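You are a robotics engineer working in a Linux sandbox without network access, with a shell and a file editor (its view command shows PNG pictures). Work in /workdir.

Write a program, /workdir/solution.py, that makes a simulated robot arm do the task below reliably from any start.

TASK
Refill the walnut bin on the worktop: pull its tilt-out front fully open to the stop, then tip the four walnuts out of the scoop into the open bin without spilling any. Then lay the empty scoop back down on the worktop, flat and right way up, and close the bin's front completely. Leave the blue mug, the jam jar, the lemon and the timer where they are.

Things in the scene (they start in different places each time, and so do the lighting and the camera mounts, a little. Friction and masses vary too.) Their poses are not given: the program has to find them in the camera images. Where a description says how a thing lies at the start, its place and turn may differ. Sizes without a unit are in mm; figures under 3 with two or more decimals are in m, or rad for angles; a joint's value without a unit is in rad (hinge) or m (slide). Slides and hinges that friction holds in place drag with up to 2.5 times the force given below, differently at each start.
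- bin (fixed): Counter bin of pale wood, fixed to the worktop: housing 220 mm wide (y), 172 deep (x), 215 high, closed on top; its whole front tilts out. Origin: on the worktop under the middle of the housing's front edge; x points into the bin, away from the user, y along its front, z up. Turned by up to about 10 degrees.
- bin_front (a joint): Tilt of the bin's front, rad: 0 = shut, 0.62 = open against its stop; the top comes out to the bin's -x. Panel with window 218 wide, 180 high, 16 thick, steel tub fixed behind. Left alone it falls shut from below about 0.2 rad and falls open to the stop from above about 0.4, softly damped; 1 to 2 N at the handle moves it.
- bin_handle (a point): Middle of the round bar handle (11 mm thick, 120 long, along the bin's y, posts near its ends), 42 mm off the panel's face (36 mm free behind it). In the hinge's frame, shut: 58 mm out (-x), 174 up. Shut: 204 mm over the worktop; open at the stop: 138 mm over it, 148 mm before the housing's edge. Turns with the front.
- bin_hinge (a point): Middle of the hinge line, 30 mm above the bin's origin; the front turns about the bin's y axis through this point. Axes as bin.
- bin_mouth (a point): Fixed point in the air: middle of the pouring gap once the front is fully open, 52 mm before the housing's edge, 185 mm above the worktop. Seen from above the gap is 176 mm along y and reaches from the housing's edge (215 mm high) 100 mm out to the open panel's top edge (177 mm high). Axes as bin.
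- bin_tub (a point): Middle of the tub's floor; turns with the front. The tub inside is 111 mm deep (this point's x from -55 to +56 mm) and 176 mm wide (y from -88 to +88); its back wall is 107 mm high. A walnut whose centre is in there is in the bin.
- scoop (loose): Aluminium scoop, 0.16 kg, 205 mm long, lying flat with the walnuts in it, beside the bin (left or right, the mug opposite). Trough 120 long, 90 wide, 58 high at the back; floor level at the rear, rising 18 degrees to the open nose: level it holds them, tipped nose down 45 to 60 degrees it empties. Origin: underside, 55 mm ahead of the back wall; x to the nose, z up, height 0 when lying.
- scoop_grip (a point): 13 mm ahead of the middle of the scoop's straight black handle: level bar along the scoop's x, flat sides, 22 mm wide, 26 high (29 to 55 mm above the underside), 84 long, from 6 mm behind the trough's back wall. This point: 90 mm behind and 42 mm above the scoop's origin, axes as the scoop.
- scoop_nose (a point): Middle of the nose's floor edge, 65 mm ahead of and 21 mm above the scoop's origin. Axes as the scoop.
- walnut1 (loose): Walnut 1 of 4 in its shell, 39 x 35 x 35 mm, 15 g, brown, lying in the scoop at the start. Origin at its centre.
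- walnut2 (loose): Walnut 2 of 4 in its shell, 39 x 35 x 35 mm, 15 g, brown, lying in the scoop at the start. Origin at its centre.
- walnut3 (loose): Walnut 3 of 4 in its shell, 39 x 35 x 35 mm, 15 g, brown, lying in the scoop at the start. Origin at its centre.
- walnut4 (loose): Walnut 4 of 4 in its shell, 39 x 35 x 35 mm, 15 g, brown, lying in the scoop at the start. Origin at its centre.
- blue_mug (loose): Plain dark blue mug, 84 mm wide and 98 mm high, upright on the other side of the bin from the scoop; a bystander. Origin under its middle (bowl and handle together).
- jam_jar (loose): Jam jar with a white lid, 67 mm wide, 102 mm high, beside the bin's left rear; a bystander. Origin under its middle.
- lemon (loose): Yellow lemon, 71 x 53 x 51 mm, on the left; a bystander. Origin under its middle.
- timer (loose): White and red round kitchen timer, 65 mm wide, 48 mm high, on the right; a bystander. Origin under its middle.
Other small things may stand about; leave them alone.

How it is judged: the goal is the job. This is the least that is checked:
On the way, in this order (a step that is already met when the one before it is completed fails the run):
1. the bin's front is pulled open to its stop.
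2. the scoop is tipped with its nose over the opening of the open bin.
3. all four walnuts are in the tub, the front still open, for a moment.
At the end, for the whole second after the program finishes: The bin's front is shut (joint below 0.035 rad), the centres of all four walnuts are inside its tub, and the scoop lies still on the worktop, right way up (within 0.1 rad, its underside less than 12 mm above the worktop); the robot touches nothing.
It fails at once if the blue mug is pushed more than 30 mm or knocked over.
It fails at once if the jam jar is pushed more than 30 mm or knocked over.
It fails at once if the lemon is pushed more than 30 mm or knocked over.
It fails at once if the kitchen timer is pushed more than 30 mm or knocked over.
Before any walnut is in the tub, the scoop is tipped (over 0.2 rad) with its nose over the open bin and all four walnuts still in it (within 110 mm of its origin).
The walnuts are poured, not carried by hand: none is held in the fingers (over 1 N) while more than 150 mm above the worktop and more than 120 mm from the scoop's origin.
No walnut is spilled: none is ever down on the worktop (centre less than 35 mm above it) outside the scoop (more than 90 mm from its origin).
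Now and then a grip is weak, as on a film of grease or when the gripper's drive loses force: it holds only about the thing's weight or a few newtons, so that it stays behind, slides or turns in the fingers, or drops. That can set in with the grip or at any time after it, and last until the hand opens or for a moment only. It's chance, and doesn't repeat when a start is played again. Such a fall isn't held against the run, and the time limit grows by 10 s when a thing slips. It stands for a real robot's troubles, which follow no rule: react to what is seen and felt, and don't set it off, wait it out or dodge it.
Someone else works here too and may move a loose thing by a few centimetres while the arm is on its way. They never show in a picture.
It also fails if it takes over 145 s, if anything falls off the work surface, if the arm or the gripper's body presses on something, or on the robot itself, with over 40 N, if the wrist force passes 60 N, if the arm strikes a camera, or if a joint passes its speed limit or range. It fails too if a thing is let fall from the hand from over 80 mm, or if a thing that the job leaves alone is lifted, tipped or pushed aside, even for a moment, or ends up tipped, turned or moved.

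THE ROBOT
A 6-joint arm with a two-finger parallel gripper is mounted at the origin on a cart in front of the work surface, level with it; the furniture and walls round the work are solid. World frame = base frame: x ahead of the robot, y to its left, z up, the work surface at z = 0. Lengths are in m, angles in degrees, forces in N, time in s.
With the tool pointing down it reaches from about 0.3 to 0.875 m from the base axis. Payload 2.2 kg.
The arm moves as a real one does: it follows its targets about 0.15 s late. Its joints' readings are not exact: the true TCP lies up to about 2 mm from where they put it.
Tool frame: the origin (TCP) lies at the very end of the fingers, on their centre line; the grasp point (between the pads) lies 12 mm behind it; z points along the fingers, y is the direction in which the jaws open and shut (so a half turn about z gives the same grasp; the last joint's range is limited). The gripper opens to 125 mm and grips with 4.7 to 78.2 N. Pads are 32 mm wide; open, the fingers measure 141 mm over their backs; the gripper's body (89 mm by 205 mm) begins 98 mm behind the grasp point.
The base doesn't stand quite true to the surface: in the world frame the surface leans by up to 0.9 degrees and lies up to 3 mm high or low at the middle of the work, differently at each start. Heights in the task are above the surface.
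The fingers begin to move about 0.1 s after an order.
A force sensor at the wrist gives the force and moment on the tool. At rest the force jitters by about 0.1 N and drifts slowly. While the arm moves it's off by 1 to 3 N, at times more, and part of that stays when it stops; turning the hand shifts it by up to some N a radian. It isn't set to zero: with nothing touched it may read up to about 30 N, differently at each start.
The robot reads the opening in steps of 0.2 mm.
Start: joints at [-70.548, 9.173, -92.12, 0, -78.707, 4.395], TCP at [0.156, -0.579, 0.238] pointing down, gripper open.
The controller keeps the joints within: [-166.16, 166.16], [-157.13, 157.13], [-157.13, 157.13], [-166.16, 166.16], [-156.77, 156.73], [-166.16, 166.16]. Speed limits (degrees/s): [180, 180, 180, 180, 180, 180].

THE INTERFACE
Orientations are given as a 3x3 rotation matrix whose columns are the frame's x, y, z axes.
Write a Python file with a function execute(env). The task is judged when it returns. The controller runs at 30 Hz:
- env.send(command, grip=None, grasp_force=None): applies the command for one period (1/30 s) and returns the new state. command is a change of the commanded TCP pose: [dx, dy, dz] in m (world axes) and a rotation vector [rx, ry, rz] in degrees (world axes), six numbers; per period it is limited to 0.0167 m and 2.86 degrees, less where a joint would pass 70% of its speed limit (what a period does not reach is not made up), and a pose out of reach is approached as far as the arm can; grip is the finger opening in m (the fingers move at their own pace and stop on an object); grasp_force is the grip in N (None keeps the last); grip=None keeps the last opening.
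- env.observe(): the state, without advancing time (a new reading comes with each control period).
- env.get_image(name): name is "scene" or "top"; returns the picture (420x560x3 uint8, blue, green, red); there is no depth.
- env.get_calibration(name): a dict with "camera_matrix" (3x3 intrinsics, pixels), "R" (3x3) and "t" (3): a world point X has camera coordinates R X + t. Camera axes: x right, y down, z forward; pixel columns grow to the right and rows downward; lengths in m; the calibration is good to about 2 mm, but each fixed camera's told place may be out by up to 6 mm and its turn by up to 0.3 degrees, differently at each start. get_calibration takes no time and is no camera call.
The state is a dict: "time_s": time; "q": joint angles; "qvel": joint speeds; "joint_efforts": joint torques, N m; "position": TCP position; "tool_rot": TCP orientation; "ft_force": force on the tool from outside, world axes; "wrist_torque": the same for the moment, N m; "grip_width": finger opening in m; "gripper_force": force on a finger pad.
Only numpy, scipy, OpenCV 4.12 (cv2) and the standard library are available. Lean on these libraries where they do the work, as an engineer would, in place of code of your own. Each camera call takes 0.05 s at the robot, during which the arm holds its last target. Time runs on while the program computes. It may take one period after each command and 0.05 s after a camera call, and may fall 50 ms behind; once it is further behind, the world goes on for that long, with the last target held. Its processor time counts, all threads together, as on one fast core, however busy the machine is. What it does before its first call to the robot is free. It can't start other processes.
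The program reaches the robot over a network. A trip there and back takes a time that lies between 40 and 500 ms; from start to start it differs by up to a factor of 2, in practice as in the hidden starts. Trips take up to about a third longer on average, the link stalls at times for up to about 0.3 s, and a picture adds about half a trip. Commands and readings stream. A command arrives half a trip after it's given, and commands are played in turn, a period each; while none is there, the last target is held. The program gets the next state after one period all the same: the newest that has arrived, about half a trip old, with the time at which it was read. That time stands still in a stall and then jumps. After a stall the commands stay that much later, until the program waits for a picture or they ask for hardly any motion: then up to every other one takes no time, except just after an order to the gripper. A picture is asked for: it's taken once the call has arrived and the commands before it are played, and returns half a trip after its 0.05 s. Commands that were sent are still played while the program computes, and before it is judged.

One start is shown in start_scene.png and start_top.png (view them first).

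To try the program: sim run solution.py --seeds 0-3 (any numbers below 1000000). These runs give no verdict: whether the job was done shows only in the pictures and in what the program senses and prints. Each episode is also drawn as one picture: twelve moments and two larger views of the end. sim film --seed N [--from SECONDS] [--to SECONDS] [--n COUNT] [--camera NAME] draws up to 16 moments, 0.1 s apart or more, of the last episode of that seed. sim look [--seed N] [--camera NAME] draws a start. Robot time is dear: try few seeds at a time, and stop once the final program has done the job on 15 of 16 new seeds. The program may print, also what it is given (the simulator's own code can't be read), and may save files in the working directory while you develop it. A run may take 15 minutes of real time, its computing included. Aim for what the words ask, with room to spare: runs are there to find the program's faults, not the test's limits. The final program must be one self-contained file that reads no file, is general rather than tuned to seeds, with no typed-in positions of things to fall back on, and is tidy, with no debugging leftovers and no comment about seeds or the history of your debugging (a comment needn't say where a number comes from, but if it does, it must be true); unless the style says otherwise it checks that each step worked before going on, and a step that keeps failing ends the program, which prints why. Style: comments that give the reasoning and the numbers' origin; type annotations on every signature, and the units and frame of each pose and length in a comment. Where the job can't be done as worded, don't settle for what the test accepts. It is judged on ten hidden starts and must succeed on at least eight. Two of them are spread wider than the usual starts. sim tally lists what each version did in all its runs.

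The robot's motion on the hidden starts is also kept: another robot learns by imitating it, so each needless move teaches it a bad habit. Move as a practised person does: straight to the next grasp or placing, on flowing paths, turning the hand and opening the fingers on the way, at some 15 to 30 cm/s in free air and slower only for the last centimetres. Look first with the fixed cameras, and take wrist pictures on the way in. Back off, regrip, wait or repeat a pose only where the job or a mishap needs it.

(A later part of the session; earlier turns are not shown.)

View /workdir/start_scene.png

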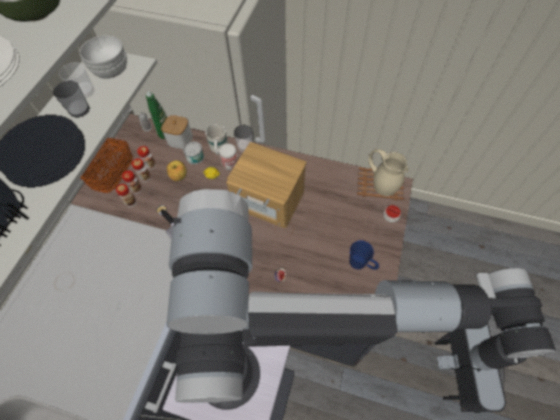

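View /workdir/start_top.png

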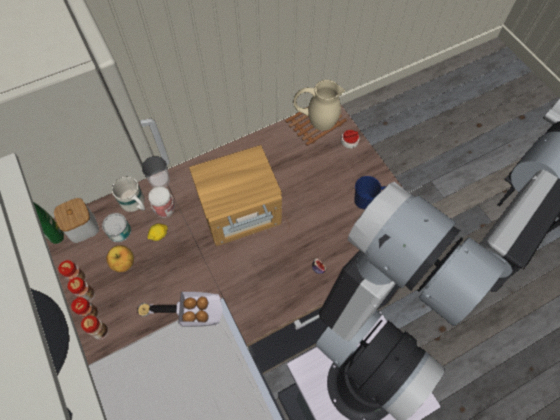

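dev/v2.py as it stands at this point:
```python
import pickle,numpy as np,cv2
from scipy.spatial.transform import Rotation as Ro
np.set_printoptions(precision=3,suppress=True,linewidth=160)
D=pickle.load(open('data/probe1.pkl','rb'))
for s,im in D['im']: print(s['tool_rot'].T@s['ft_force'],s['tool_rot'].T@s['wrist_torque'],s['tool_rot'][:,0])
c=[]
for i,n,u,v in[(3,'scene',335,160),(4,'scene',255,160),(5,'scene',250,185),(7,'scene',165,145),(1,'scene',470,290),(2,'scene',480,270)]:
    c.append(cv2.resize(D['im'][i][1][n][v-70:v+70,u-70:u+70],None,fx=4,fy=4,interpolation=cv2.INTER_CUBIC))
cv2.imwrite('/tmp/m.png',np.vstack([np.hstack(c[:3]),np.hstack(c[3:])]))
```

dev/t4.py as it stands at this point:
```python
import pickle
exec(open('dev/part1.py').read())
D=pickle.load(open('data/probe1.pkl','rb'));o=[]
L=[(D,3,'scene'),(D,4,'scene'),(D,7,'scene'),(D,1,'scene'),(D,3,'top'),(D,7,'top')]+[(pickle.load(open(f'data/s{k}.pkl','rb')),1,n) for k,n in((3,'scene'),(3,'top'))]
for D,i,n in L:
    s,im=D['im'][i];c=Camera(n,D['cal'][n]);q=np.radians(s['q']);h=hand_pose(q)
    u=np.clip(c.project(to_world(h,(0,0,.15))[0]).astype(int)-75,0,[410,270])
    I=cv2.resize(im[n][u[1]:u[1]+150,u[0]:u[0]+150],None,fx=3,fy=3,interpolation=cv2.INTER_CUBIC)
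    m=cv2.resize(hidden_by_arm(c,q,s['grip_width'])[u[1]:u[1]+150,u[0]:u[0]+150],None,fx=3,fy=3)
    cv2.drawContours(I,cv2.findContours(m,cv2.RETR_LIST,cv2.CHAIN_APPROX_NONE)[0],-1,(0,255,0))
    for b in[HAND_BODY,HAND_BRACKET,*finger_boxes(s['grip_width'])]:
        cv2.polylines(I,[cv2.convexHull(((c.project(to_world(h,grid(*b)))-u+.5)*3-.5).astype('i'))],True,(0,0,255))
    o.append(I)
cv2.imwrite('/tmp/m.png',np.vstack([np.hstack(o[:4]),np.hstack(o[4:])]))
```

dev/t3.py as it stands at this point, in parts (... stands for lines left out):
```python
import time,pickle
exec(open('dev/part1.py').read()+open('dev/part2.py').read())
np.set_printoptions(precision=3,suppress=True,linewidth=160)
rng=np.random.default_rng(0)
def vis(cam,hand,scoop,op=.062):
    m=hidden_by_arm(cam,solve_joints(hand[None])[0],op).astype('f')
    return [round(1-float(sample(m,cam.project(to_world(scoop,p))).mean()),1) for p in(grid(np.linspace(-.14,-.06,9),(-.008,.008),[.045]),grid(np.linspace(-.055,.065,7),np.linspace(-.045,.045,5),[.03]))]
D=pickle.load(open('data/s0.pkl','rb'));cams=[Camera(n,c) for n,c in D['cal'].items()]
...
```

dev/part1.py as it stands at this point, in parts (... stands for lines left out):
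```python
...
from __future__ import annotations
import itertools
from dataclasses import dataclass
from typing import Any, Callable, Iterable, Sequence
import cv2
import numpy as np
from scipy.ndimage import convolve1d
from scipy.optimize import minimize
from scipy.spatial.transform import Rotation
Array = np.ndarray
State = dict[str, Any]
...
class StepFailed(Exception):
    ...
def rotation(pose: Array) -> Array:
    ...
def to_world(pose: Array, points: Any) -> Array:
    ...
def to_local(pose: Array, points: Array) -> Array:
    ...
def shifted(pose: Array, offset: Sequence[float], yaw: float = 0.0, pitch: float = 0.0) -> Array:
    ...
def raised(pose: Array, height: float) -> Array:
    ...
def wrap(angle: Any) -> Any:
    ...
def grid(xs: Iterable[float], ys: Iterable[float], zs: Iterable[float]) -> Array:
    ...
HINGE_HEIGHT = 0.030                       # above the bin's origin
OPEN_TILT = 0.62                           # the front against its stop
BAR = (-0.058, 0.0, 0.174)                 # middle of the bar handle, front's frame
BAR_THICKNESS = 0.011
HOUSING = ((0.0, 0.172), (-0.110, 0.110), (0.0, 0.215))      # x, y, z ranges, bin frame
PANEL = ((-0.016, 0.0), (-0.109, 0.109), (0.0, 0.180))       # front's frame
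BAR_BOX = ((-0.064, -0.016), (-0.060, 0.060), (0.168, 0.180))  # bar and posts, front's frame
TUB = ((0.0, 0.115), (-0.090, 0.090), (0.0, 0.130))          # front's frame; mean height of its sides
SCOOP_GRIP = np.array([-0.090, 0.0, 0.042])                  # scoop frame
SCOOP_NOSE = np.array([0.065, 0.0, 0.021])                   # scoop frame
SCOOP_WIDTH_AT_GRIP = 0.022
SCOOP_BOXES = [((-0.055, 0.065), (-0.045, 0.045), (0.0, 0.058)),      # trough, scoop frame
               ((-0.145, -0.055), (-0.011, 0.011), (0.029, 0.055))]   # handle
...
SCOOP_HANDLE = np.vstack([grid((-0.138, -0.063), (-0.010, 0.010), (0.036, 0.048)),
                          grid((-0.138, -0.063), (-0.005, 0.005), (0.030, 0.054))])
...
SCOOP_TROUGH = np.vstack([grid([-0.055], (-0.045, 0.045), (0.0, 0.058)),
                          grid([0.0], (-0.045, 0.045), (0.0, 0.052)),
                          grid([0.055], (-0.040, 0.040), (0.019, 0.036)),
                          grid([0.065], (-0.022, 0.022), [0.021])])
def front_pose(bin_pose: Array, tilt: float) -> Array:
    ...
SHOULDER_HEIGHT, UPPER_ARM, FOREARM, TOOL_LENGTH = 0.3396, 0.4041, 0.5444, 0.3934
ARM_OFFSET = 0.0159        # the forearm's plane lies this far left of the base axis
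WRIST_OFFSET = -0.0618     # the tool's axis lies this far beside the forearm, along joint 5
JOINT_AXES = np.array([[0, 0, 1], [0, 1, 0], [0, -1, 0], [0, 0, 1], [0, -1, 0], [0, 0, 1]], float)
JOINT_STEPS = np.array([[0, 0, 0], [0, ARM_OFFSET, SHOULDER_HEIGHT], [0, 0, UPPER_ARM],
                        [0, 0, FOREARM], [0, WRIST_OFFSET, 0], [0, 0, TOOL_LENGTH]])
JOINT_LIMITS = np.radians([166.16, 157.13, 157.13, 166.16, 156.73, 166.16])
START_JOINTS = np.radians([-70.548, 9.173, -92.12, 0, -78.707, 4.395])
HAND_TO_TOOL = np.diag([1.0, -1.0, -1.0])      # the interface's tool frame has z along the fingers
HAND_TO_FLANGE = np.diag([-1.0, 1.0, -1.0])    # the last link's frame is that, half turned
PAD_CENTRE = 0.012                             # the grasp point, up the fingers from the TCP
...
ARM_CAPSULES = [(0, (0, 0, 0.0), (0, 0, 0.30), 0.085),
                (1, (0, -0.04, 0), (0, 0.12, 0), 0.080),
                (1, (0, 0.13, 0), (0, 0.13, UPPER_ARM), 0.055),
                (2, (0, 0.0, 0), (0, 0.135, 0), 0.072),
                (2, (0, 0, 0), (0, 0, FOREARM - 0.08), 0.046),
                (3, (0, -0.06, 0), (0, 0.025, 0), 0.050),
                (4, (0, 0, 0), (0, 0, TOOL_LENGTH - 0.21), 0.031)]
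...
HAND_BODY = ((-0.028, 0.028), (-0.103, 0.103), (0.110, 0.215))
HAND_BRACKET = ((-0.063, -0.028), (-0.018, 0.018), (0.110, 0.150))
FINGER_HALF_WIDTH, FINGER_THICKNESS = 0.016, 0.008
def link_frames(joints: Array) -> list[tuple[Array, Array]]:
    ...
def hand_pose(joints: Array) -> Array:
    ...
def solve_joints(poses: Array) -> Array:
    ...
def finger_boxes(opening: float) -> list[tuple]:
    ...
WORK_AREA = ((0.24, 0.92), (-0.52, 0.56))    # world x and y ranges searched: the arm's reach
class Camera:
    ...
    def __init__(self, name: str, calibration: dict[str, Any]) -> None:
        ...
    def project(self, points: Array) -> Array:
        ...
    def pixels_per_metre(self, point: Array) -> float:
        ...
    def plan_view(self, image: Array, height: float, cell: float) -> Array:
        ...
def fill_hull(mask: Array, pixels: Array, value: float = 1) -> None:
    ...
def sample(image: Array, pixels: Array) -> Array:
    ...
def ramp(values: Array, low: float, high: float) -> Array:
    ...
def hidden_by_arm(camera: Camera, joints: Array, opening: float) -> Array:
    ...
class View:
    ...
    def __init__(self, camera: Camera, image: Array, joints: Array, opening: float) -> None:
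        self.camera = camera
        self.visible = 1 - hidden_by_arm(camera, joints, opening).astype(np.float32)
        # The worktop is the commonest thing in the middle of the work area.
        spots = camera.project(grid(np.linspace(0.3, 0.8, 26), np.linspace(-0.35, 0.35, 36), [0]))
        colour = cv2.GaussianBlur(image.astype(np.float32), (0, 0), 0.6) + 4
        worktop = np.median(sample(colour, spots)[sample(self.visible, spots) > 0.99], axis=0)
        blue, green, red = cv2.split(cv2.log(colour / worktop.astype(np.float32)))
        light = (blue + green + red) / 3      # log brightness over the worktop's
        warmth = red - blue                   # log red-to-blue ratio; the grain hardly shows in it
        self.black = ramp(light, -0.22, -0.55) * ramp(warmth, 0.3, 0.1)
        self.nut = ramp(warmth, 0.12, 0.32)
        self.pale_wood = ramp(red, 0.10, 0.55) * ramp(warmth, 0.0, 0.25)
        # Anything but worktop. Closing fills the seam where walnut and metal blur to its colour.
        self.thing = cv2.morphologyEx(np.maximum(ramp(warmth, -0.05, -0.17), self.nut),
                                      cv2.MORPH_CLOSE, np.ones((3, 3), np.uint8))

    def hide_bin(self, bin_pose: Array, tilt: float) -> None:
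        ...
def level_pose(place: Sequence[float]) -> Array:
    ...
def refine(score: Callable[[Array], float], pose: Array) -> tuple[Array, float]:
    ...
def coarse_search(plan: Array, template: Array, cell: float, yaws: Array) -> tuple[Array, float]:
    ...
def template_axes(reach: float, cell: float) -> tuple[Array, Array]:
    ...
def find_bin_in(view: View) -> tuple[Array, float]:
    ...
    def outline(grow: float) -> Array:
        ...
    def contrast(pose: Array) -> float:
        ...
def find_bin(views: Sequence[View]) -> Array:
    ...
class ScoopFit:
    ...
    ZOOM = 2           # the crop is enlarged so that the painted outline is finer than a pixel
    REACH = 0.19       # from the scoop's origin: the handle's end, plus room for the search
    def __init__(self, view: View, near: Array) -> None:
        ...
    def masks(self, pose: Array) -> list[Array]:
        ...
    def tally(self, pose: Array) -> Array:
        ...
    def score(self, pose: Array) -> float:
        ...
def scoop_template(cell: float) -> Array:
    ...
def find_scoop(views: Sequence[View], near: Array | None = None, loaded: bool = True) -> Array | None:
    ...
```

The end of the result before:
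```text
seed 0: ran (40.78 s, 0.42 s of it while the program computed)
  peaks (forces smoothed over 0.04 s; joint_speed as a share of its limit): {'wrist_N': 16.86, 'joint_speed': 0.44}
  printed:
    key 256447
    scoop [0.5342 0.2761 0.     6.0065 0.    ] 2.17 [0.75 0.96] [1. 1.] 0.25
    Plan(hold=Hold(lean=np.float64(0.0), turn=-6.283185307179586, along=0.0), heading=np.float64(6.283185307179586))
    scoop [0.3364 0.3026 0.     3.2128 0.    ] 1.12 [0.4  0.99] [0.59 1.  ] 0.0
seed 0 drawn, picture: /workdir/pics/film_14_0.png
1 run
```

```bash
cd /workdir; cat > dev/show.py <<'E'
import pickle,sys,numpy as np,cv2
np.set_printoptions(precision=3,suppress=True,linewidth=200,floatmode='fixed')
L=pickle.load(open(f'data/r{sys.argv[1]}.pkl','rb'))
if sys.argv[2]=='im':
    idx=[int(x) for x in sys.argv[3:]] or range(len(L['im']))
    o=[]
    for i in idx:
        n,I,s,k=L['im'][i];I=cv2.resize(I[70:340,90:430],None,fx=1.5,fy=1.5,interpolation=cv2.INTER_CUBIC);cv2.putText(I,f'{i} {n} {s["time_s"]:.1f}',(5,20),0,.6,(0,255,255),2);o.append(I)
    while len(o)%4:o.append(o[0]*0)
    cv2.imwrite('/tmp/m.png',np.vstack([np.hstack(o[i:i+4]) for i in range(0,len(o),4)]))
else:
    t0,t1,st=float(sys.argv[2]),float(sys.argv[3]),int(sys.argv[4]);M=dict(L['marks'])
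    for k,(c,g,f,s) in enumerate(L['log']):
        if k in M and t0<=s['time_s']<=t1:print('--',M[k])
        if t0<=s['time_s']<=t1 and k%st==0:print(f"{s['time_s']:.2f}",s['position'],'F',s['ft_force'].round(1).tolist(),'Ttool',(s['tool_rot'].T@s['wrist_torque']).round(2).tolist(),f"w{s['grip_width']*1000:.1f} g{s['gripper_force']:.1f}")
E
python3 dev/show.py 256447 im; python3 -c "
import pickle
L=pickle.load(open('data/r256447.pkl','rb'))
print([(m,round(L['log'][k][3]['time_s'],1)) for k,m in L['marks']])"; python3 dev/show.py 256447 4 12 4
```

View /tmp/m.png

```text
[('close', 5.0), ('pull', 6.0), ('over', 8.3), ('rel', 10.7), ('grasp', 17.4), ('lift', 19.9), ('poured', 23.8), ('down', 29.0), ('regrasp', 33.8), ('shut', 36.9)]
4.12 [ 0.475 -0.130  0.234] F [6.4, 5.4, -12.5] Ttool [0.06, -0.3, -0.07] w40.0 g0.0
4.24 [ 0.495 -0.103  0.234] F [6.2, 5.8, -11.9] Ttool [0.06, -0.3, -0.08] w40.0 g0.0
4.38 [ 0.517 -0.072  0.234] F [4.1, 7.7, -13.0] Ttool [0.05, -0.31, -0.09] w40.0 g0.0
4.51 [ 0.536 -0.045  0.233] F [6.9, 6.9, -13.4] Ttool [0.06, -0.34, -0.08] w40.0 g0.0
4.65 [ 0.555 -0.019  0.231] F [7.8, 7.3, -12.8] Ttool [0.1, -0.42, -0.07] w40.0 g0.0
4.78 [ 0.564 -0.006  0.225] F [6.3, 6.7, -12.3] Ttool [0.1, -0.42, -0.08] w40.0 g0.0
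4.92 [ 0.569 -0.003  0.217] F [7.2, 6.6, -12.2] Ttool [0.1, -0.35, -0.07] w40.0 g0.0
-- close
5.04 [ 0.570 -0.003  0.207] F [6.2, 5.7, -13.2] Ttool [0.06, -0.32, -0.07] w40.0 g0.0
5.17 [ 0.569 -0.003  0.197] F [6.0, 5.0, -13.6] Ttool [0.04, -0.31, -0.08] w40.0 g0.0
5.31 [ 0.569 -0.003  0.191] F [6.6, 5.9, -13.7] Ttool [0.05, -0.32, -0.09] w40.0 g0.0
5.45 [ 0.570 -0.003  0.190] F [6.3, 6.3, -12.8] Ttool [0.04, -0.31, -0.09] w40.0 g0.0
5.58 [ 0.570 -0.003  0.189] F [6.3, 6.3, -12.7] Ttool [0.05, -0.31, -0.08] w18.7 g0.0
5.71 [ 0.570 -0.003  0.189] F [6.9, 6.0, -11.6] Ttool [0.2, -0.29, -0.2] w10.8 g5.8
5.84 [ 0.570 -0.003  0.189] F [7.0, 5.9, -12.2] Ttool [0.17, -0.26, -0.2] w10.8 g6.0
-- pull
5.98 [ 0.570 -0.003  0.189] F [6.7, 6.2, -11.1] Ttool [0.17, -0.3, -0.2] w10.8 g6.0
6.12 [ 0.570 -0.003  0.189] F [6.8, 6.2, -10.7] Ttool [0.17, -0.29, -0.2] w10.8 g6.0
6.25 [ 0.570 -0.003  0.189] F [6.7, 6.3, -10.0] Ttool [0.16, -0.32, -0.2] w10.8 g6.0
6.38 [ 0.570 -0.003  0.189] F [6.7, 6.5, -9.5] Ttool [0.09, -0.34, -0.21] w10.8 g6.0
6.51 [ 0.570 -0.003  0.189] F [6.1, 6.4, -8.4] Ttool [0.05, -0.34, -0.2] w10.8 g6.0
6.65 [ 0.568 -0.003  0.189] F [5.9, 7.1, -4.6] Ttool [-0.25, -0.51, -0.2] w11.0 g6.0
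6.78 [ 0.562 -0.002  0.186] F [4.7, 7.1, -3.6] Ttool [-0.41, -0.53, -0.2] w11.0 g6.0
6.92 [ 0.552 -0.000  0.182] F [3.3, 7.4, -3.5] Ttool [-0.53, -0.49, -0.19] w11.0 g6.0
7.04 [0.541 0.002 0.176] F [4.3, 6.8, -5.9] Ttool [-0.49, -0.44, -0.2] w11.0 g6.0
7.18 [0.529 0.004 0.168] F [4.2, 7.5, -7.6] Ttool [-0.37, -0.38, -0.2] w11.0 g6.0
7.31 [0.519 0.005 0.161] F [4.6, 6.8, -8.8] Ttool [-0.41, -0.27, -0.21] w11.0 g6.0
7.45 [0.509 0.007 0.152] F [4.1, 7.2, -9.8] Ttool [-0.37, -0.17, -0.21] w10.8 g6.0
7.58 [0.500 0.008 0.144] F [5.0, 6.2, -11.5] Ttool [-0.33, -0.09, -0.2] w10.8 g6.0
7.71 [0.492 0.010 0.134] F [4.7, 5.9, -12.1] Ttool [-0.18, 0.06, -0.19] w10.8 g6.0
7.85 [0.486 0.011 0.126] F [6.3, 4.7, -13.6] Ttool [0.13, 0.16, -0.19] w10.8 g6.1
7.97 [0.484 0.011 0.124] F [6.3, 3.9, -14.2] Ttool [0.28, 0.27, -0.19] w10.6 g6.1
8.12 [0.483 0.011 0.123] F [6.8, 3.6, -13.9] Ttool [0.33, 0.38, -0.18] w10.6 g6.1
8.24 [0.483 0.011 0.123] F [7.2, 3.1, -14.2] Ttool [0.44, 0.47, -0.17] w10.8 g6.1
-- over
8.38 [0.483 0.011 0.123] F [7.5, 2.7, -14.6] Ttool [0.55, 0.58, -0.18] w10.8 g6.1
8.52 [0.483 0.011 0.123] F [7.8, 2.1, -15.1] Ttool [0.6, 0.69, -0.17] w10.8 g6.1
8.65 [0.483 0.011 0.123] F [8.1, 1.4, -15.2] Ttool [0.68, 0.8, -0.17] w10.8 g6.1
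8.78 [0.483 0.011 0.123] F [8.4, 1.2, -15.3] Ttool [0.72, 0.88, -0.18] w10.8 g6.1
8.91 [0.483 0.011 0.123] F [8.2, 1.1, -15.3] Ttool [0.75, 0.89, -0.17] w10.8 g6.1
9.04 [0.483 0.011 0.123] F [9.0, 1.0, -16.0] Ttool [0.92, 0.9, -0.16] w10.8 g6.1
9.18 [0.483 0.011 0.123] F [10.6, 0.5, -17.4] Ttool [1.32, 0.91, -0.15] w10.8 g6.1
9.31 [0.483 0.011 0.123] F [11.8, -0.3, -18.6] Ttool [1.59, 1.01, -0.16] w10.8 g6.1
9.44 [0.483 0.011 0.123] F [12.9, -0.6, -19.3] Ttool [1.92, 1.1, -0.16] w10.8 g6.1
9.58 [0.483 0.011 0.123] F [14.5, -1.3, -21.2] Ttool [2.23, 1.19, -0.15] w10.8 g6.1
9.71 [0.483 0.011 0.123] F [15.7, -1.8, -22.2] Ttool [2.53, 1.25, -0.13] w10.8 g6.1
9.84 [0.483 0.011 0.123] F [17.0, -2.4, -21.9] Ttool [2.78, 1.19, -0.13] w10.8 g5.9
9.98 [0.482 0.012 0.123] F [15.7, 0.7, -21.6] Ttool [2.5, 0.63, -0.17] w11.0 g6.0
10.11 [0.482 0.013 0.123] F [16.4, 1.1, -21.8] Ttool [2.62, 0.49, -0.17] w11.0 g6.0
10.25 [0.482 0.013 0.123] F [16.4, 1.6, -21.8] Ttool [2.65, 0.36, -0.16] w11.0 g6.0
10.38 [0.482 0.013 0.123] F [16.9, 1.7, -21.9] Ttool [2.66, 0.33, -0.17] w11.0 g6.0
10.52 [0.482 0.013 0.123] F [16.9, 1.8, -22.1] Ttool [2.68, 0.34, -0.16] w11.0 g6.0
10.65 [0.482 0.013 0.123] F [16.8, 1.7, -21.8] Ttool [2.64, 0.36, -0.17] w11.0 g6.0
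-- rel
10.78 [0.482 0.013 0.123] F [16.7, 1.5, -21.9] Ttool [2.65, 0.34, -0.17] w11.0 g6.0
10.91 [0.482 0.013 0.123] F [16.9, 1.7, -21.9] Ttool [2.64, 0.34, -0.17] w11.0 g6.0
11.05 [0.482 0.013 0.123] F [16.7, 1.7, -21.9] Ttool [2.64, 0.35, -0.17] w11.0 g6.0
11.18 [0.481 0.013 0.123] F [13.2, 3.7, -18.5] Ttool [1.75, 0.03, -0.11] w12.0 g3.3
11.31 [0.477 0.014 0.123] F [6.4, 5.5, -13.1] Ttool [0.07, -0.25, -0.08] w24.6 g0.0
11.45 [0.477 0.014 0.123] F [6.1, 5.8, -13.3] Ttool [0.04, -0.26, -0.08] w26.0 g0.0
11.57 [0.476 0.014 0.123] F [6.8, 6.2, -12.9] Ttool [0.08, -0.3, -0.08] w26.0 g0.0
11.71 [0.474 0.013 0.130] F [7.0, 5.8, -14.6] Ttool [0.18, -0.32, -0.08] w26.0 g0.1
```

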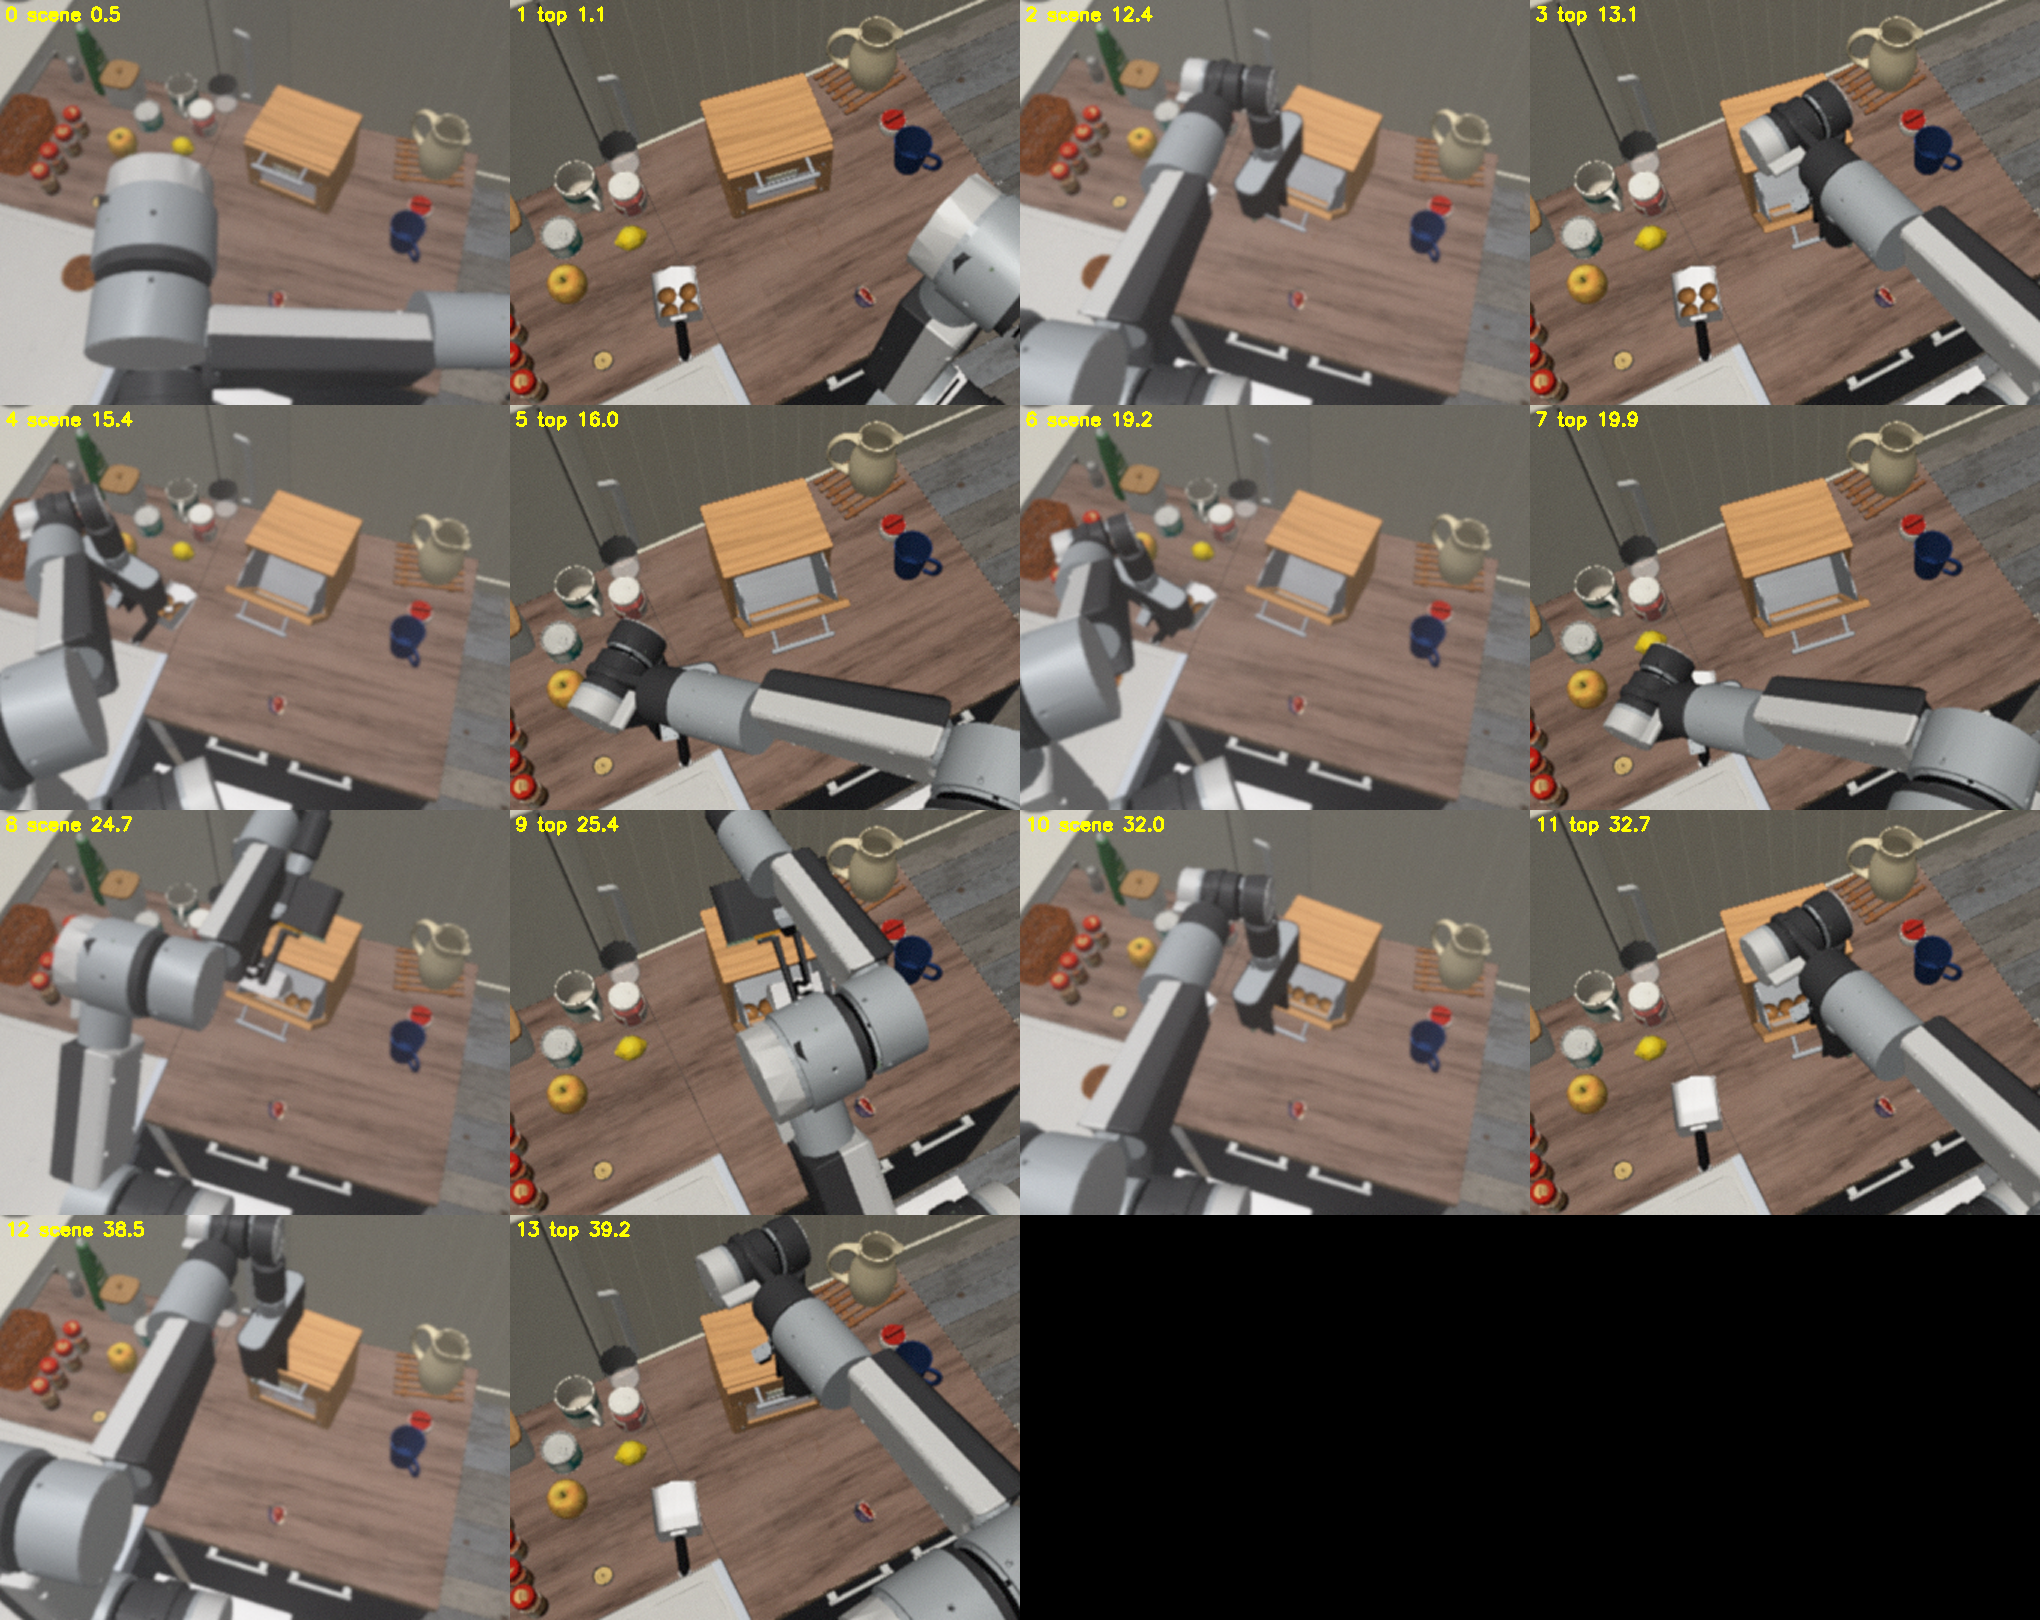

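```bash
cd /workdir; python3 dev/show.py 256447 17.2 38.5 5
```

```text
17.21 [0.447 0.300 0.069] F [-2.9, 4.7, -14.1] Ttool [0.06, -0.2, -0.05] w62.1 g0.0
17.37 [0.447 0.300 0.052] F [-3.0, 5.1, -13.4] Ttool [0.07, -0.19, -0.04] w62.1 g0.0
-- grasp
17.53 [0.448 0.301 0.040] F [-2.5, 5.9, -14.4] Ttool [0.08, -0.2, -0.05] w62.1 g0.0
17.71 [0.447 0.301 0.030] F [-3.8, 5.2, -13.2] Ttool [0.08, -0.19, -0.05] w62.1 g0.0
17.88 [0.448 0.301 0.028] F [-2.9, 5.5, -12.9] Ttool [0.1, -0.19, -0.05] w62.1 g0.0
18.04 [0.448 0.301 0.027] F [-2.9, 5.3, -12.6] Ttool [0.08, -0.19, -0.05] w32.1 g0.0
18.20 [0.448 0.301 0.027] F [-3.2, 4.9, -11.5] Ttool [0.05, -0.22, -0.03] w21.9 g50.0
18.38 [0.448 0.301 0.027] F [-3.5, 5.0, -10.0] Ttool [0.04, -0.26, -0.03] w21.9 g50.0
18.53 [0.448 0.301 0.027] F [-3.6, 4.9, -8.9] Ttool [0.06, -0.27, -0.03] w21.9 g50.0
-- lift
20.06 [0.448 0.301 0.027] F [-3.7, 5.0, -6.8] Ttool [0.09, -0.3, -0.03] w21.9 g50.0
20.23 [0.448 0.301 0.027] F [-3.9, 5.2, -6.9] Ttool [0.1, -0.31, -0.02] w21.9 g50.0
20.38 [0.448 0.301 0.027] F [-3.8, 5.2, -6.8] Ttool [0.11, -0.31, -0.03] w21.9 g50.0
20.55 [0.448 0.301 0.027] F [-3.9, 5.1, -6.9] Ttool [0.1, -0.32, -0.03] w21.9 g50.0
20.73 [0.447 0.300 0.028] F [-3.0, 5.5, -15.8] Ttool [0.13, -0.23, -0.05] w21.9 g50.0
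20.88 [0.445 0.299 0.034] F [-2.8, 4.9, -15.3] Ttool [0.07, -0.33, -0.05] w21.9 g50.0
21.05 [0.447 0.300 0.044] F [-3.2, 5.4, -14.7] Ttool [0.11, -0.31, -0.05] w21.9 g50.0
21.22 [0.446 0.300 0.055] F [-1.8, 4.6, -15.5] Ttool [0.1, -0.33, -0.04] w21.9 g50.0
21.38 [0.447 0.300 0.082] F [-3.7, 5.9, -16.3] Ttool [0.1, -0.32, -0.05] w21.9 g50.0
21.56 [0.447 0.301 0.126] F [-4.2, 6.0, -15.7] Ttool [0.09, -0.31, -0.05] w21.9 g50.0
21.73 [0.447 0.301 0.170] F [-3.0, 6.6, -13.3] Ttool [0.2, -0.36, -0.06] w21.9 g50.0
21.88 [0.446 0.287 0.202] F [-3.1, 6.4, -14.0] Ttool [0.21, -0.41, -0.06] w21.9 g50.0
22.05 [0.442 0.253 0.220] F [-3.2, 5.5, -14.2] Ttool [0.13, -0.33, -0.05] w21.9 g50.0
22.22 [0.435 0.210 0.230] F [-2.9, 4.6, -14.8] Ttool [0.08, -0.32, -0.05] w21.9 g50.0
22.38 [0.429 0.166 0.239] F [-3.4, 6.1, -15.2] Ttool [0.07, -0.31, -0.05] w21.9 g50.0
22.55 [0.424 0.124 0.248] F [-3.7, 4.8, -15.8] Ttool [0.07, -0.32, -0.04] w21.9 g50.0
22.72 [0.418 0.081 0.258] F [-3.8, 4.4, -14.4] Ttool [0.05, -0.33, -0.05] w21.9 g50.0
22.88 [0.411 0.044 0.266] F [-5.0, 4.3, -15.0] Ttool [-0.13, -0.42, -0.04] w21.9 g50.0
23.06 [0.414 0.027 0.273] F [-5.4, 3.5, -12.0] Ttool [-0.02, 0.04, -0.03] w21.9 g50.0
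23.22 [0.422 0.023 0.277] F [-3.3, 4.5, -13.0] Ttool [0.07, 0.55, -0.01] w21.9 g50.0
23.38 [0.432 0.021 0.288] F [-3.1, 4.3, -11.5] Ttool [0.07, 0.85, -0.02] w21.9 g50.0
23.55 [0.443 0.019 0.301] F [-2.0, 5.1, -10.7] Ttool [0.1, 1.09, -0.01] w21.9 g50.0
23.73 [0.457 0.017 0.314] F [-2.7, 4.6, -8.7] Ttool [0.1, 1.35, -0.03] w21.9 g50.0
-- poured
23.88 [0.471 0.015 0.322] F [-0.9, 4.2, -8.7] Ttool [0.14, 1.56, -0.0] w21.7 g50.0
24.06 [0.483 0.013 0.327] F [-0.9, 4.6, -10.0] Ttool [0.11, 1.79, 0.01] w21.9 g50.0
25.57 [0.486 0.011 0.335] F [-1.2, 4.3, -8.8] Ttool [0.12, 1.76, 0.01] w21.9 g50.0
25.73 [0.486 0.011 0.335] F [-1.3, 4.3, -8.3] Ttool [0.12, 1.76, -0.0] w21.9 g50.0
25.90 [0.486 0.011 0.335] F [-1.3, 4.5, -8.4] Ttool [0.12, 1.77, 0.0] w21.9 g50.0
26.07 [0.485 0.011 0.332] F [-0.3, 3.8, -8.0] Ttool [0.15, 1.83, 0.0] w21.9 g50.0
26.23 [0.474 0.012 0.324] F [-0.4, 3.7, -9.5] Ttool [0.11, 1.77, 0.01] w21.9 g50.0
26.40 [0.454 0.016 0.313] F [-0.3, 2.5, -8.8] Ttool [0.1, 1.31, -0.0] w21.9 g50.0
26.57 [0.434 0.019 0.295] F [-2.4, 3.6, -11.2] Ttool [0.09, 0.92, -0.02] w21.9 g50.0
26.73 [0.420 0.021 0.280] F [-4.5, 3.9, -12.3] Ttool [0.06, 0.5, -0.02] w21.9 g50.0
26.90 [0.410 0.027 0.273] F [-5.5, 4.0, -13.6] Ttool [-0.06, -0.06, -0.02] w21.9 g50.0
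26.92 [0.410 0.028 0.272] F [-4.9, 4.4, -13.4] Ttool [-0.09, -0.1, -0.02] w21.9 g50.0
27.23 [0.415 0.087 0.257] F [-1.9, 8.8, -14.5] Ttool [0.54, -0.18, -0.07] w21.7 g50.0
27.39 [0.416 0.098 0.252] F [-3.5, 4.9, -14.7] Ttool [0.11, -0.26, -0.06] w21.9 g50.0
27.57 [0.423 0.123 0.246] F [-3.4, 4.5, -14.4] Ttool [-0.05, -0.25, -0.04] w21.9 g50.0
27.73 [0.428 0.162 0.237] F [-3.9, 5.4, -14.9] Ttool [0.07, -0.26, -0.04] w21.9 g50.0
27.90 [0.435 0.208 0.227] F [-1.7, 3.4, -14.6] Ttool [0.08, -0.27, -0.05] w21.9 g50.0
28.06 [0.441 0.249 0.218] F [-2.5, 4.9, -12.5] Ttool [0.12, -0.27, -0.05] w21.9 g50.0
28.23 [0.446 0.285 0.200] F [-3.7, 7.2, -13.4] Ttool [0.26, -0.29, -0.05] w21.9 g50.0
28.39 [0.450 0.299 0.168] F [-2.3, 6.0, -12.5] Ttool [0.18, -0.25, -0.06] w21.9 g50.0
28.57 [0.449 0.300 0.122] F [-2.7, 4.5, -14.8] Ttool [0.09, -0.28, -0.04] w21.9 g50.0
28.73 [0.449 0.300 0.082] F [-3.6, 5.7, -14.6] Ttool [0.08, -0.28, -0.05] w21.9 g50.0
28.90 [0.448 0.299 0.054] F [-3.0, 4.8, -15.4] Ttool [0.06, -0.27, -0.04] w21.9 g50.0
-- down
29.07 [0.449 0.301 0.044] F [-2.5, 5.2, -13.8] Ttool [0.11, -0.26, -0.05] w21.9 g50.0
29.23 [0.448 0.301 0.036] F [-2.9, 4.4, -14.8] Ttool [0.08, -0.28, -0.05] w21.9 g50.0
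29.39 [0.448 0.301 0.030] F [-3.3, 5.5, -14.5] Ttool [0.07, -0.28, -0.05] w21.9 g50.0
29.57 [0.448 0.301 0.028] F [-3.3, 5.0, -12.4] Ttool [0.07, -0.17, -0.03] w21.9 g50.0
29.73 [0.448 0.301 0.028] F [-2.8, 5.3, -12.7] Ttool [0.08, -0.18, -0.04] w53.2 g0.0
29.90 [0.448 0.301 0.027] F [-2.9, 5.4, -12.9] Ttool [0.07, -0.18, -0.05] w61.7 g0.0
30.07 [0.446 0.300 0.030] F [-2.8, 5.1, -13.9] Ttool [0.07, -0.17, -0.05] w62.1 g0.0
30.15 [0.445 0.298 0.038] F [-4.5, 4.6, -14.3] Ttool [0.04, -0.21, -0.05] w62.1 g0.0
30.40 [0.448 0.296 0.091] F [-1.8, 6.6, -12.2] Ttool [0.19, -0.23, -0.06] w62.1 g0.0
30.57 [0.452 0.273 0.118] F [-2.0, 4.2, -10.6] Ttool [0.09, -0.19, -0.04] w62.1 g0.0
30.73 [0.455 0.241 0.131] F [-3.0, 7.9, -12.3] Ttool [0.09, -0.22, -0.06] w62.1 g0.0
30.90 [0.459 0.201 0.143] F [-0.1, 6.8, -12.7] Ttool [0.09, -0.24, -0.06] w62.1 g0.0
31.07 [0.463 0.159 0.156] F [0.4, 7.3, -12.1] Ttool [0.08, -0.26, -0.07] w62.1 g0.0
32.70 [0.477 0.013 0.198] F [6.4, 6.4, -12.6] Ttool [0.04, -0.31, -0.08] w62.1 g0.0
32.86 [0.477 0.013 0.198] F [6.3, 6.5, -12.7] Ttool [0.04, -0.3, -0.08] w62.1 g0.0
33.03 [0.477 0.013 0.198] F [6.3, 6.3, -12.6] Ttool [0.05, -0.31, -0.08] w62.1 g0.0
33.19 [0.477 0.013 0.198] F [6.5, 6.4, -12.5] Ttool [0.03, -0.32, -0.09] w60.9 g0.0
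33.37 [0.478 0.013 0.195] F [6.8, 5.6, -10.6] Ttool [0.09, -0.34, -0.07] w29.2 g0.0
33.53 [0.477 0.013 0.175] F [5.9, 5.6, -11.7] Ttool [0.04, -0.31, -0.08] w26.0 g0.0
33.69 [0.476 0.012 0.154] F [6.5, 6.7, -13.0] Ttool [0.03, -0.31, -0.09] w26.0 g0.0
-- regrasp
33.87 [0.477 0.013 0.140] F [7.1, 6.2, -12.4] Ttool [0.06, -0.31, -0.08] w26.0 g0.0
34.03 [0.477 0.013 0.129] F [6.3, 5.9, -12.2] Ttool [0.05, -0.32, -0.08] w26.0 g0.0
34.20 [0.477 0.013 0.124] F [6.4, 6.3, -13.1] Ttool [0.05, -0.32, -0.08] w26.0 g0.0
34.36 [0.479 0.012 0.123] F [14.0, 3.4, -19.4] Ttool [2.04, 0.19, -0.1] w15.2 g4.4
34.52 [0.481 0.012 0.124] F [13.6, 4.1, -13.6] Ttool [1.92, -0.05, -0.18] w11.0 g6.0
34.70 [0.481 0.012 0.124] F [13.6, 4.1, -15.2] Ttool [1.84, -0.06, -0.18] w11.0 g6.0
34.86 [0.481 0.012 0.124] F [13.6, 4.1, -15.4] Ttool [1.88, -0.01, -0.18] w11.0 g6.0
35.03 [0.481 0.012 0.124] F [13.5, 3.9, -15.7] Ttool [1.89, -0.01, -0.17] w11.0 g6.0
35.20 [0.481 0.012 0.124] F [11.1, 5.7, -17.9] Ttool [1.26, -0.3, -0.18] w10.8 g6.0
35.37 [0.485 0.011 0.129] F [7.5, 7.6, -15.3] Ttool [0.22, -0.66, -0.19] w11.0 g6.0
35.53 [0.494 0.010 0.141] F [0.2, 8.6, -8.6] Ttool [-1.61, -0.82, -0.18] w11.0 g6.0
35.69 [0.505 0.008 0.152] F [-1.6, 9.9, -5.5] Ttool [-2.21, -0.87, -0.19] w11.0 g6.0
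35.87 [0.519 0.006 0.163] F [-1.9, 9.8, -3.0] Ttool [-2.1, -0.71, -0.2] w11.0 g6.0
36.03 [0.534 0.003 0.173] F [-0.2, 8.6, -2.4] Ttool [-1.62, -0.54, -0.2] w11.0 g6.0
36.20 [0.550 0.001 0.181] F [1.2, 7.1, -4.4] Ttool [-1.05, -0.48, -0.2] w11.0 g6.0
36.36 [ 0.563 -0.001  0.187] F [3.4, 6.2, -6.3] Ttool [-0.53, -0.5, -0.21] w11.0 g6.0
36.53 [ 0.570 -0.003  0.189] F [4.4, 8.1, -6.8] Ttool [-0.81, -0.69, -0.19] w11.0 g6.1
36.70 [ 0.570 -0.003  0.189] F [2.2, 8.5, -7.8] Ttool [-1.03, -0.67, -0.21] w11.0 g6.0
-- shut
36.87 [ 0.570 -0.003  0.189] F [2.0, 8.5, -7.6] Ttool [-1.04, -0.68, -0.2] w11.0 g6.0
37.02 [ 0.570 -0.003  0.189] F [1.7, 9.2, -7.3] Ttool [-1.19, -0.78, -0.21] w11.0 g6.0
37.20 [ 0.570 -0.003  0.189] F [1.7, 9.0, -7.3] Ttool [-1.18, -0.78, -0.21] w11.0 g6.0
37.36 [ 0.570 -0.003  0.189] F [1.3, 8.8, -9.9] Ttool [-0.85, -0.58, -0.12] w11.2 g1.0
37.53 [ 0.573 -0.004  0.189] F [6.9, 6.5, -12.5] Ttool [0.09, -0.35, -0.08] w34.5 g0.0
37.69 [ 0.573 -0.004  0.189] F [6.2, 6.2, -12.6] Ttool [0.02, -0.32, -0.08] w35.9 g0.0
37.86 [ 0.571 -0.004  0.193] F [5.5, 6.1, -13.8] Ttool [0.03, -0.3, -0.08] w36.1 g0.0
```

```bash
cd /workdir; cat >> dev/part1.py <<'E'


def panel_edge(bin_pose: Array, tilt: float, inset: float = 0.0) -> Array:
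    """World points along the outer edge of the panel's top face, moved `inset` onto that face."""
    points = grid([PANEL[0][0] + inset], np.linspace(-0.1, 0.1, 30), [PANEL[2][1]])
    return to_world(front_pose(bin_pose, tilt), points)


def measure_tilt(views: Sequence[View], bin_pose: Array) -> float | None:
    """Tilt of the bin's front, from the lit top edge of its panel; None if that isn't seen."""
    tilts, contrasts = np.arange(-0.03, OPEN_TILT + 0.08, 0.01), []
    for tilt in tilts:
        inner, outer = (panel_edge(bin_pose, tilt, inset) for inset in (0.004, -0.004))
        steps, seen = 0.0, 0.0
        for view in views:
            on, off = view.camera.project(inner), view.camera.project(outer)
            weights = sample(view.clear_of_arm, on) * sample(view.clear_of_arm, off)
            steps += weights @ (sample(view.pale_wood, on) - sample(view.pale_wood, off))
            seen += weights.sum()
        contrasts.append(steps / max(seen, 8))
    print('tilt', np.round(contrasts[::3],2).tolist()) #DBG
    return float(tilts[np.argmax(contrasts)]) if max(contrasts) > 0.25 else None
E
sed -i 's/        self.visible = 1 - hidden_by_arm(camera, joints, opening).astype(np.float32)/        self.clear_of_arm = 1 - hidden_by_arm(camera, joints, opening).astype(np.float32)\n        self.visible = self.clear_of_arm.copy()/' dev/part1.py
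cat > dev/t5.py <<'E'
import time,pickle
exec(open('dev/part1.py').read()+open('dev/part2.py').read())
np.set_printoptions(precision=2,suppress=True,linewidth=200)
L=pickle.load(open('data/r256447.pkl','rb'));C={n:Camera(n,c) for n,c in L['cal'].items()}
V=[View(C[n],I,np.radians(s['q']),s['grip_width']) for n,I,s,k in L['im']];b=find_bin(V[:2])
for i in(0,1,2,3,4,5,10,11,12,13):print(i,measure_tilt([V[i]],b))
rng=np.random.default_rng(0);cams=list(C.values())
def vis(cam,hand,scoop,op=.062):
    m=hidden_by_arm(cam,solve_joints(hand[None])[0],op).astype('f')
    return ''.join(str(min(9,int(10*(1-float(sample(m,cam.project(to_world(scoop,p))).mean()))))) for p in(grid(np.linspace(-.14,-.06,9),(-.008,.008),[.045]),grid(np.linspace(-.055,.065,7),np.linspace(-.045,.045,5),[.03])))
for k in range(24):
    b=level_pose((rng.uniform(.5,.66),rng.uniform(-.12,.1),rng.uniform(-.17,.17)))
    s=level_pose((rng.uniform(.39,.55),rng.choice([-1,1])*rng.uniform(.25,.38),rng.uniform(-3.14,3.14)))
    sp=Space(b,OPEN_TILT);h=shifted(b,(-.148,0,.2),-np.pi/2)
    p=plan_pour(s,sp,h)
    print(b[[0,1,3]],s[[0,1,3]],end=' ')
    if p is None: print('NONE',to_local(b,to_world(s,SCOOP_GRIP)[0]));continue
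    g=p.hold.hand(s);T=trajectory(h,freely(*sp.route(h,g,.062),g));d=np.linalg.norm(T[:,:3]-g[:3],axis=1)
    print(np.degrees([p.hold.lean,wrap(p.hold.turn),wrap(p.heading)]).round(),[vis(cams[0],x,s)+'/'+vis(cams[1],x,s) for x in [T[np.argmin(abs(d-r))] for r in(.25,.2,.16,.12,.08,.05)]+[raised(g,.15)]])
E
OMP_NUM_THREADS=1 OPENBLAS_NUM_THREADS=1 python3 dev/t5.py
```

```text
tilt [0.2199999988079071, 0.47999998927116394, 0.07000000029802322, 0.0, 0.0, 0.0, 0.0, 0.0, 0.0, 0.0, 0.0, 0.0, -0.0, -0.05000000074505806, 0.029999999329447746, 0.019999999552965164, 0.0, 0.0, 0.0, 0.0, 0.0, 0.0, 0.0, 0.0, 0.0]
0 -0.009999999999999995
tilt [0.14000000059604645, 0.7300000190734863, 0.10000000149011612, 0.0, 0.0, 0.0, 0.0, 0.0, 0.0, 0.0, 0.0, -0.0, -0.1899999976158142, 0.029999999329447746, 0.14000000059604645, 0.0, 0.0, 0.0, 0.0, 0.0, 0.0, 0.0, 0.0, 0.0, 0.0]
1 6.938893903907228e-18
tilt [0.0, 0.0, 0.0, 0.0, 0.0, 0.0, 0.0, 0.0, 0.0, 0.0, 0.0, 0.0, 0.0, 0.0, -0.009999999776482582, -0.10999999940395355, 0.07000000029802322, 0.009999999776482582, -0.27000001072883606, -0.36000001430511475, 0.07000000029802322, 0.4399999976158142, 0.17000000178813934, 0.0, 0.0]
2 0.6000000000000001
tilt [0.0, 0.0, 0.0, 0.0, 0.0, 0.0, 0.0, 0.0, 0.0, 0.0, 0.0, 0.0, 0.0, -0.019999999552965164, -0.20999999344348907, 0.15000000596046448, 0.07000000029802322, 0.0, -0.2199999988079071, -0.44999998807907104, -0.07000000029802322, 0.5, 0.3199999928474426, 0.0, 0.0]
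3 0.6100000000000001
tilt [0.0, 0.0, 0.0, 0.0, 0.0, 0.0, 0.0, 0.0, 0.0, 0.0, 0.0, 0.0, 0.0, 0.0, -0.009999999776482582, -0.07000000029802322, 0.03999999910593033, 0.009999999776482582, -0.23000000417232513, -0.3499999940395355, 0.03999999910593033, 0.4099999964237213, 0.17000000178813934, 0.0, 0.0]
4 0.6000000000000001
tilt [0.0, 0.0, 0.0, 0.0, 0.0, 0.0, 0.0, 0.0, 0.0, 0.0, 0.0, 0.0, 0.0, -0.019999999552965164, -0.27000001072883606, 0.20000000298023224, 0.07999999821186066, -0.0, -0.30000001192092896, -0.5600000023841858, -0.0, 0.5899999737739563, 0.30000001192092896, 0.0, 0.0]
5 0.6000000000000001
tilt [0.0, 0.0, 0.0, 0.0, 0.0, 0.0, 0.0, 0.0, 0.0, 0.0, 0.0, -0.0, -0.029999999329447746, -0.0, -0.05000000074505806, -0.11999999731779099, 0.14000000059604645, 0.009999999776482582, -0.27000001072883606, -0.36000001430511475, 0.07000000029802322, 0.4399999976158142, 0.17000000178813934, 0.0, 0.0]
10 0.6000000000000001
tilt [0.0, 0.0, 0.0, 0.0, 0.0, 0.0, 0.0, 0.0, 0.0, 0.0, -0.009999999776482582, -0.07000000029802322, -0.009999999776482582, 0.03999999910593033, -0.18000000715255737, 0.15000000596046448, 0.05999999865889549, 0.0, -0.2199999988079071, -0.44999998807907104, -0.07000000029802322, 0.5, 0.3199999928474426, 0.0, 0.0]
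11 0.6100000000000001
tilt [0.20000000298023224, 0.5, 0.07999999821186066, 0.0, 0.0, 0.0, 0.0, 0.0, 0.0, 0.0, 0.0, 0.0, -0.0, -0.07000000029802322, 0.029999999329447746, 0.019999999552965164, 0.0, 0.0, 0.0, 0.0, 0.0, 0.0, 0.0, 0.0, 0.0]
12 -0.009999999999999995
tilt [0.14000000059604645, 0.7699999809265137, 0.10000000149011612, 0.0, 0.0, 0.0, 0.0, 0.0, 0.0, 0.0, 0.0, -0.0, -0.23999999463558197, 0.029999999329447746, 0.20999999344348907, 0.0, 0.0, 0.0, 0.0, 0.0, 0.0, 0.0, 0.0, 0.0, 0.0]
13 6.938893903907228e-18
[ 0.6  -0.06 -0.16] [ 0.39 -0.37  0.67] [   0. -180.   45.] ['99/40', '99/00', '95/03', '91/07', '62/09', '43/17', '63/29']
[ 0.62 -0.    0.15] [0.52 0.25 2.24] [ -10. -180.   30.] ['47/99', '19/99', '99/29', '99/08', '39/08', '27/07', '99/09']
[ 0.51  0.04 -0.11] [ 0.53 -0.29 -0.49] [10.  0. 15.] ['99/06', '99/01', '99/00', '16/00', '52/10', '32/30', '90/91']
[ 0.5  -0.09  0.06] [ 0.49  0.33 -0.73] [  0.   0. -15.] ['01/97', '21/94', '44/91', '37/60', '19/40', '09/31', '99/50']
[0.66 0.1  0.06] [ 0.49  0.3  -2.29] [   0. -180.  -30.] ['99/99', '99/99', '99/67', '99/45', '99/14', '69/03', '99/65']
[ 0.62 -0.   -0.06] [0.47 0.37 2.73] [ -10. -180.   30.] ['73/99', '57/99', '49/79', '39/19', '29/07', '19/06', '99/08']
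[ 0.56  0.01 -0.06] [0.49 0.3  2.45] [ -10. -180.   45.] ['07/99', '09/79', '99/19', '99/08', '19/07', '09/06', '99/08']
[ 0.54  0.02 -0.14] [ 0.52 -0.35 -1.64] [0. 0. 0.] ['99/03', '99/00', '69/70', '19/80', '09/60', '09/60', '89/91']
[ 0.64 -0.11 -0.06] [ 0.41  0.35 -1.69] [-10.   0. -45.] ['03/99', '05/98', '07/96', '09/93', '49/21', '59/11', '99/13']
[ 0.51 -0.03 -0.1 ] [ 0.4  -0.33 -1.26] [0. 0. 0.] ['99/04', '99/00', '09/70', '36/90', '36/70', '36/50', '47/90']
[ 0.61 -0.08  0.15] [0.45 0.33 2.68] [   0. -180.   15.] ['81/99', '74/99', '87/99', '69/69', '38/39', '18/29', '99/79']
[ 0.57  0.09 -0.  ] [ 0.46 -0.33  3.11] [  0.   0. -15.] ['99/00', '99/00', '99/00', '79/01', '99/41', '79/30', '99/93']
[ 0.65 -0.02  0.09] [ 0.47 -0.35 -0.54] [10.  0.  0.] ['99/06', '99/02', '99/00', '56/00', '52/00', '32/10', '90/91']
[0.62 0.04 0.15] [0.41 0.34 2.68] [ -10. -180.   30.] ['92/99', '85/99', '58/89', '39/19', '19/07', '09/05', '99/07']
[ 0.65 -0.12  0.12] [0.55 0.27 2.97] [   0. -180.   15.] ['96/99', '79/99', '69/99', '69/79', '49/49', '49/39', '99/99']
[ 0.64  0.06 -0.01] [0.43 0.35 2.66] [ -10. -180.   45.] ['92/99', '57/99', '79/19', '99/07', '19/06', '09/06', '99/07']
[ 0.54 -0.   -0.02] [0.54 0.35 0.72] [0. 0. 0.] ['93/99', '92/99', '93/72', '92/70', '90/20', '70/20', '94/70']
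[ 0.5   0.04 -0.16] [ 0.51 -0.32  2.69] [   0. -180.  -30.] ['99/04', '99/94', '99/92', '89/91', '59/70', '49/50', '99/92']
[ 0.51  0.07 -0.15] [ 0.45 -0.38  0.39] [ 0.  0. 15.] ['99/40', '94/00', '91/00', '70/03', '60/07', '41/07', '70/39']
[ 0.54 -0.07  0.13] [ 0.43 -0.27 -1.33] NONE [-0.15 -0.09  0.04]
[0.59 0.   0.11] [ 0.48 -0.3   2.  ] [ -10. -180.   30.] ['99/20', '98/01', '97/02', '38/05', '19/07', '29/05', '59/19']
[ 0.6   0.09 -0.04] [ 0.48 -0.33  2.19] [   0. -180.   45.] ['99/00', '99/01', '98/04', '08/05', '29/41', '49/20', '89/82']
[ 0.52 -0.03  0.14] [0.4  0.3  2.07] [   0. -180.   30.] ['70/99', '42/99', '14/99', '05/69', '36/49', '35/39', '99/49']
[ 0.5  -0.04 -0.14] [0.49 0.29 1.27] [ 0.  0. 15.] ['43/99', '74/89', '94/28', '82/07', '70/07', '70/07', '94/17']
```

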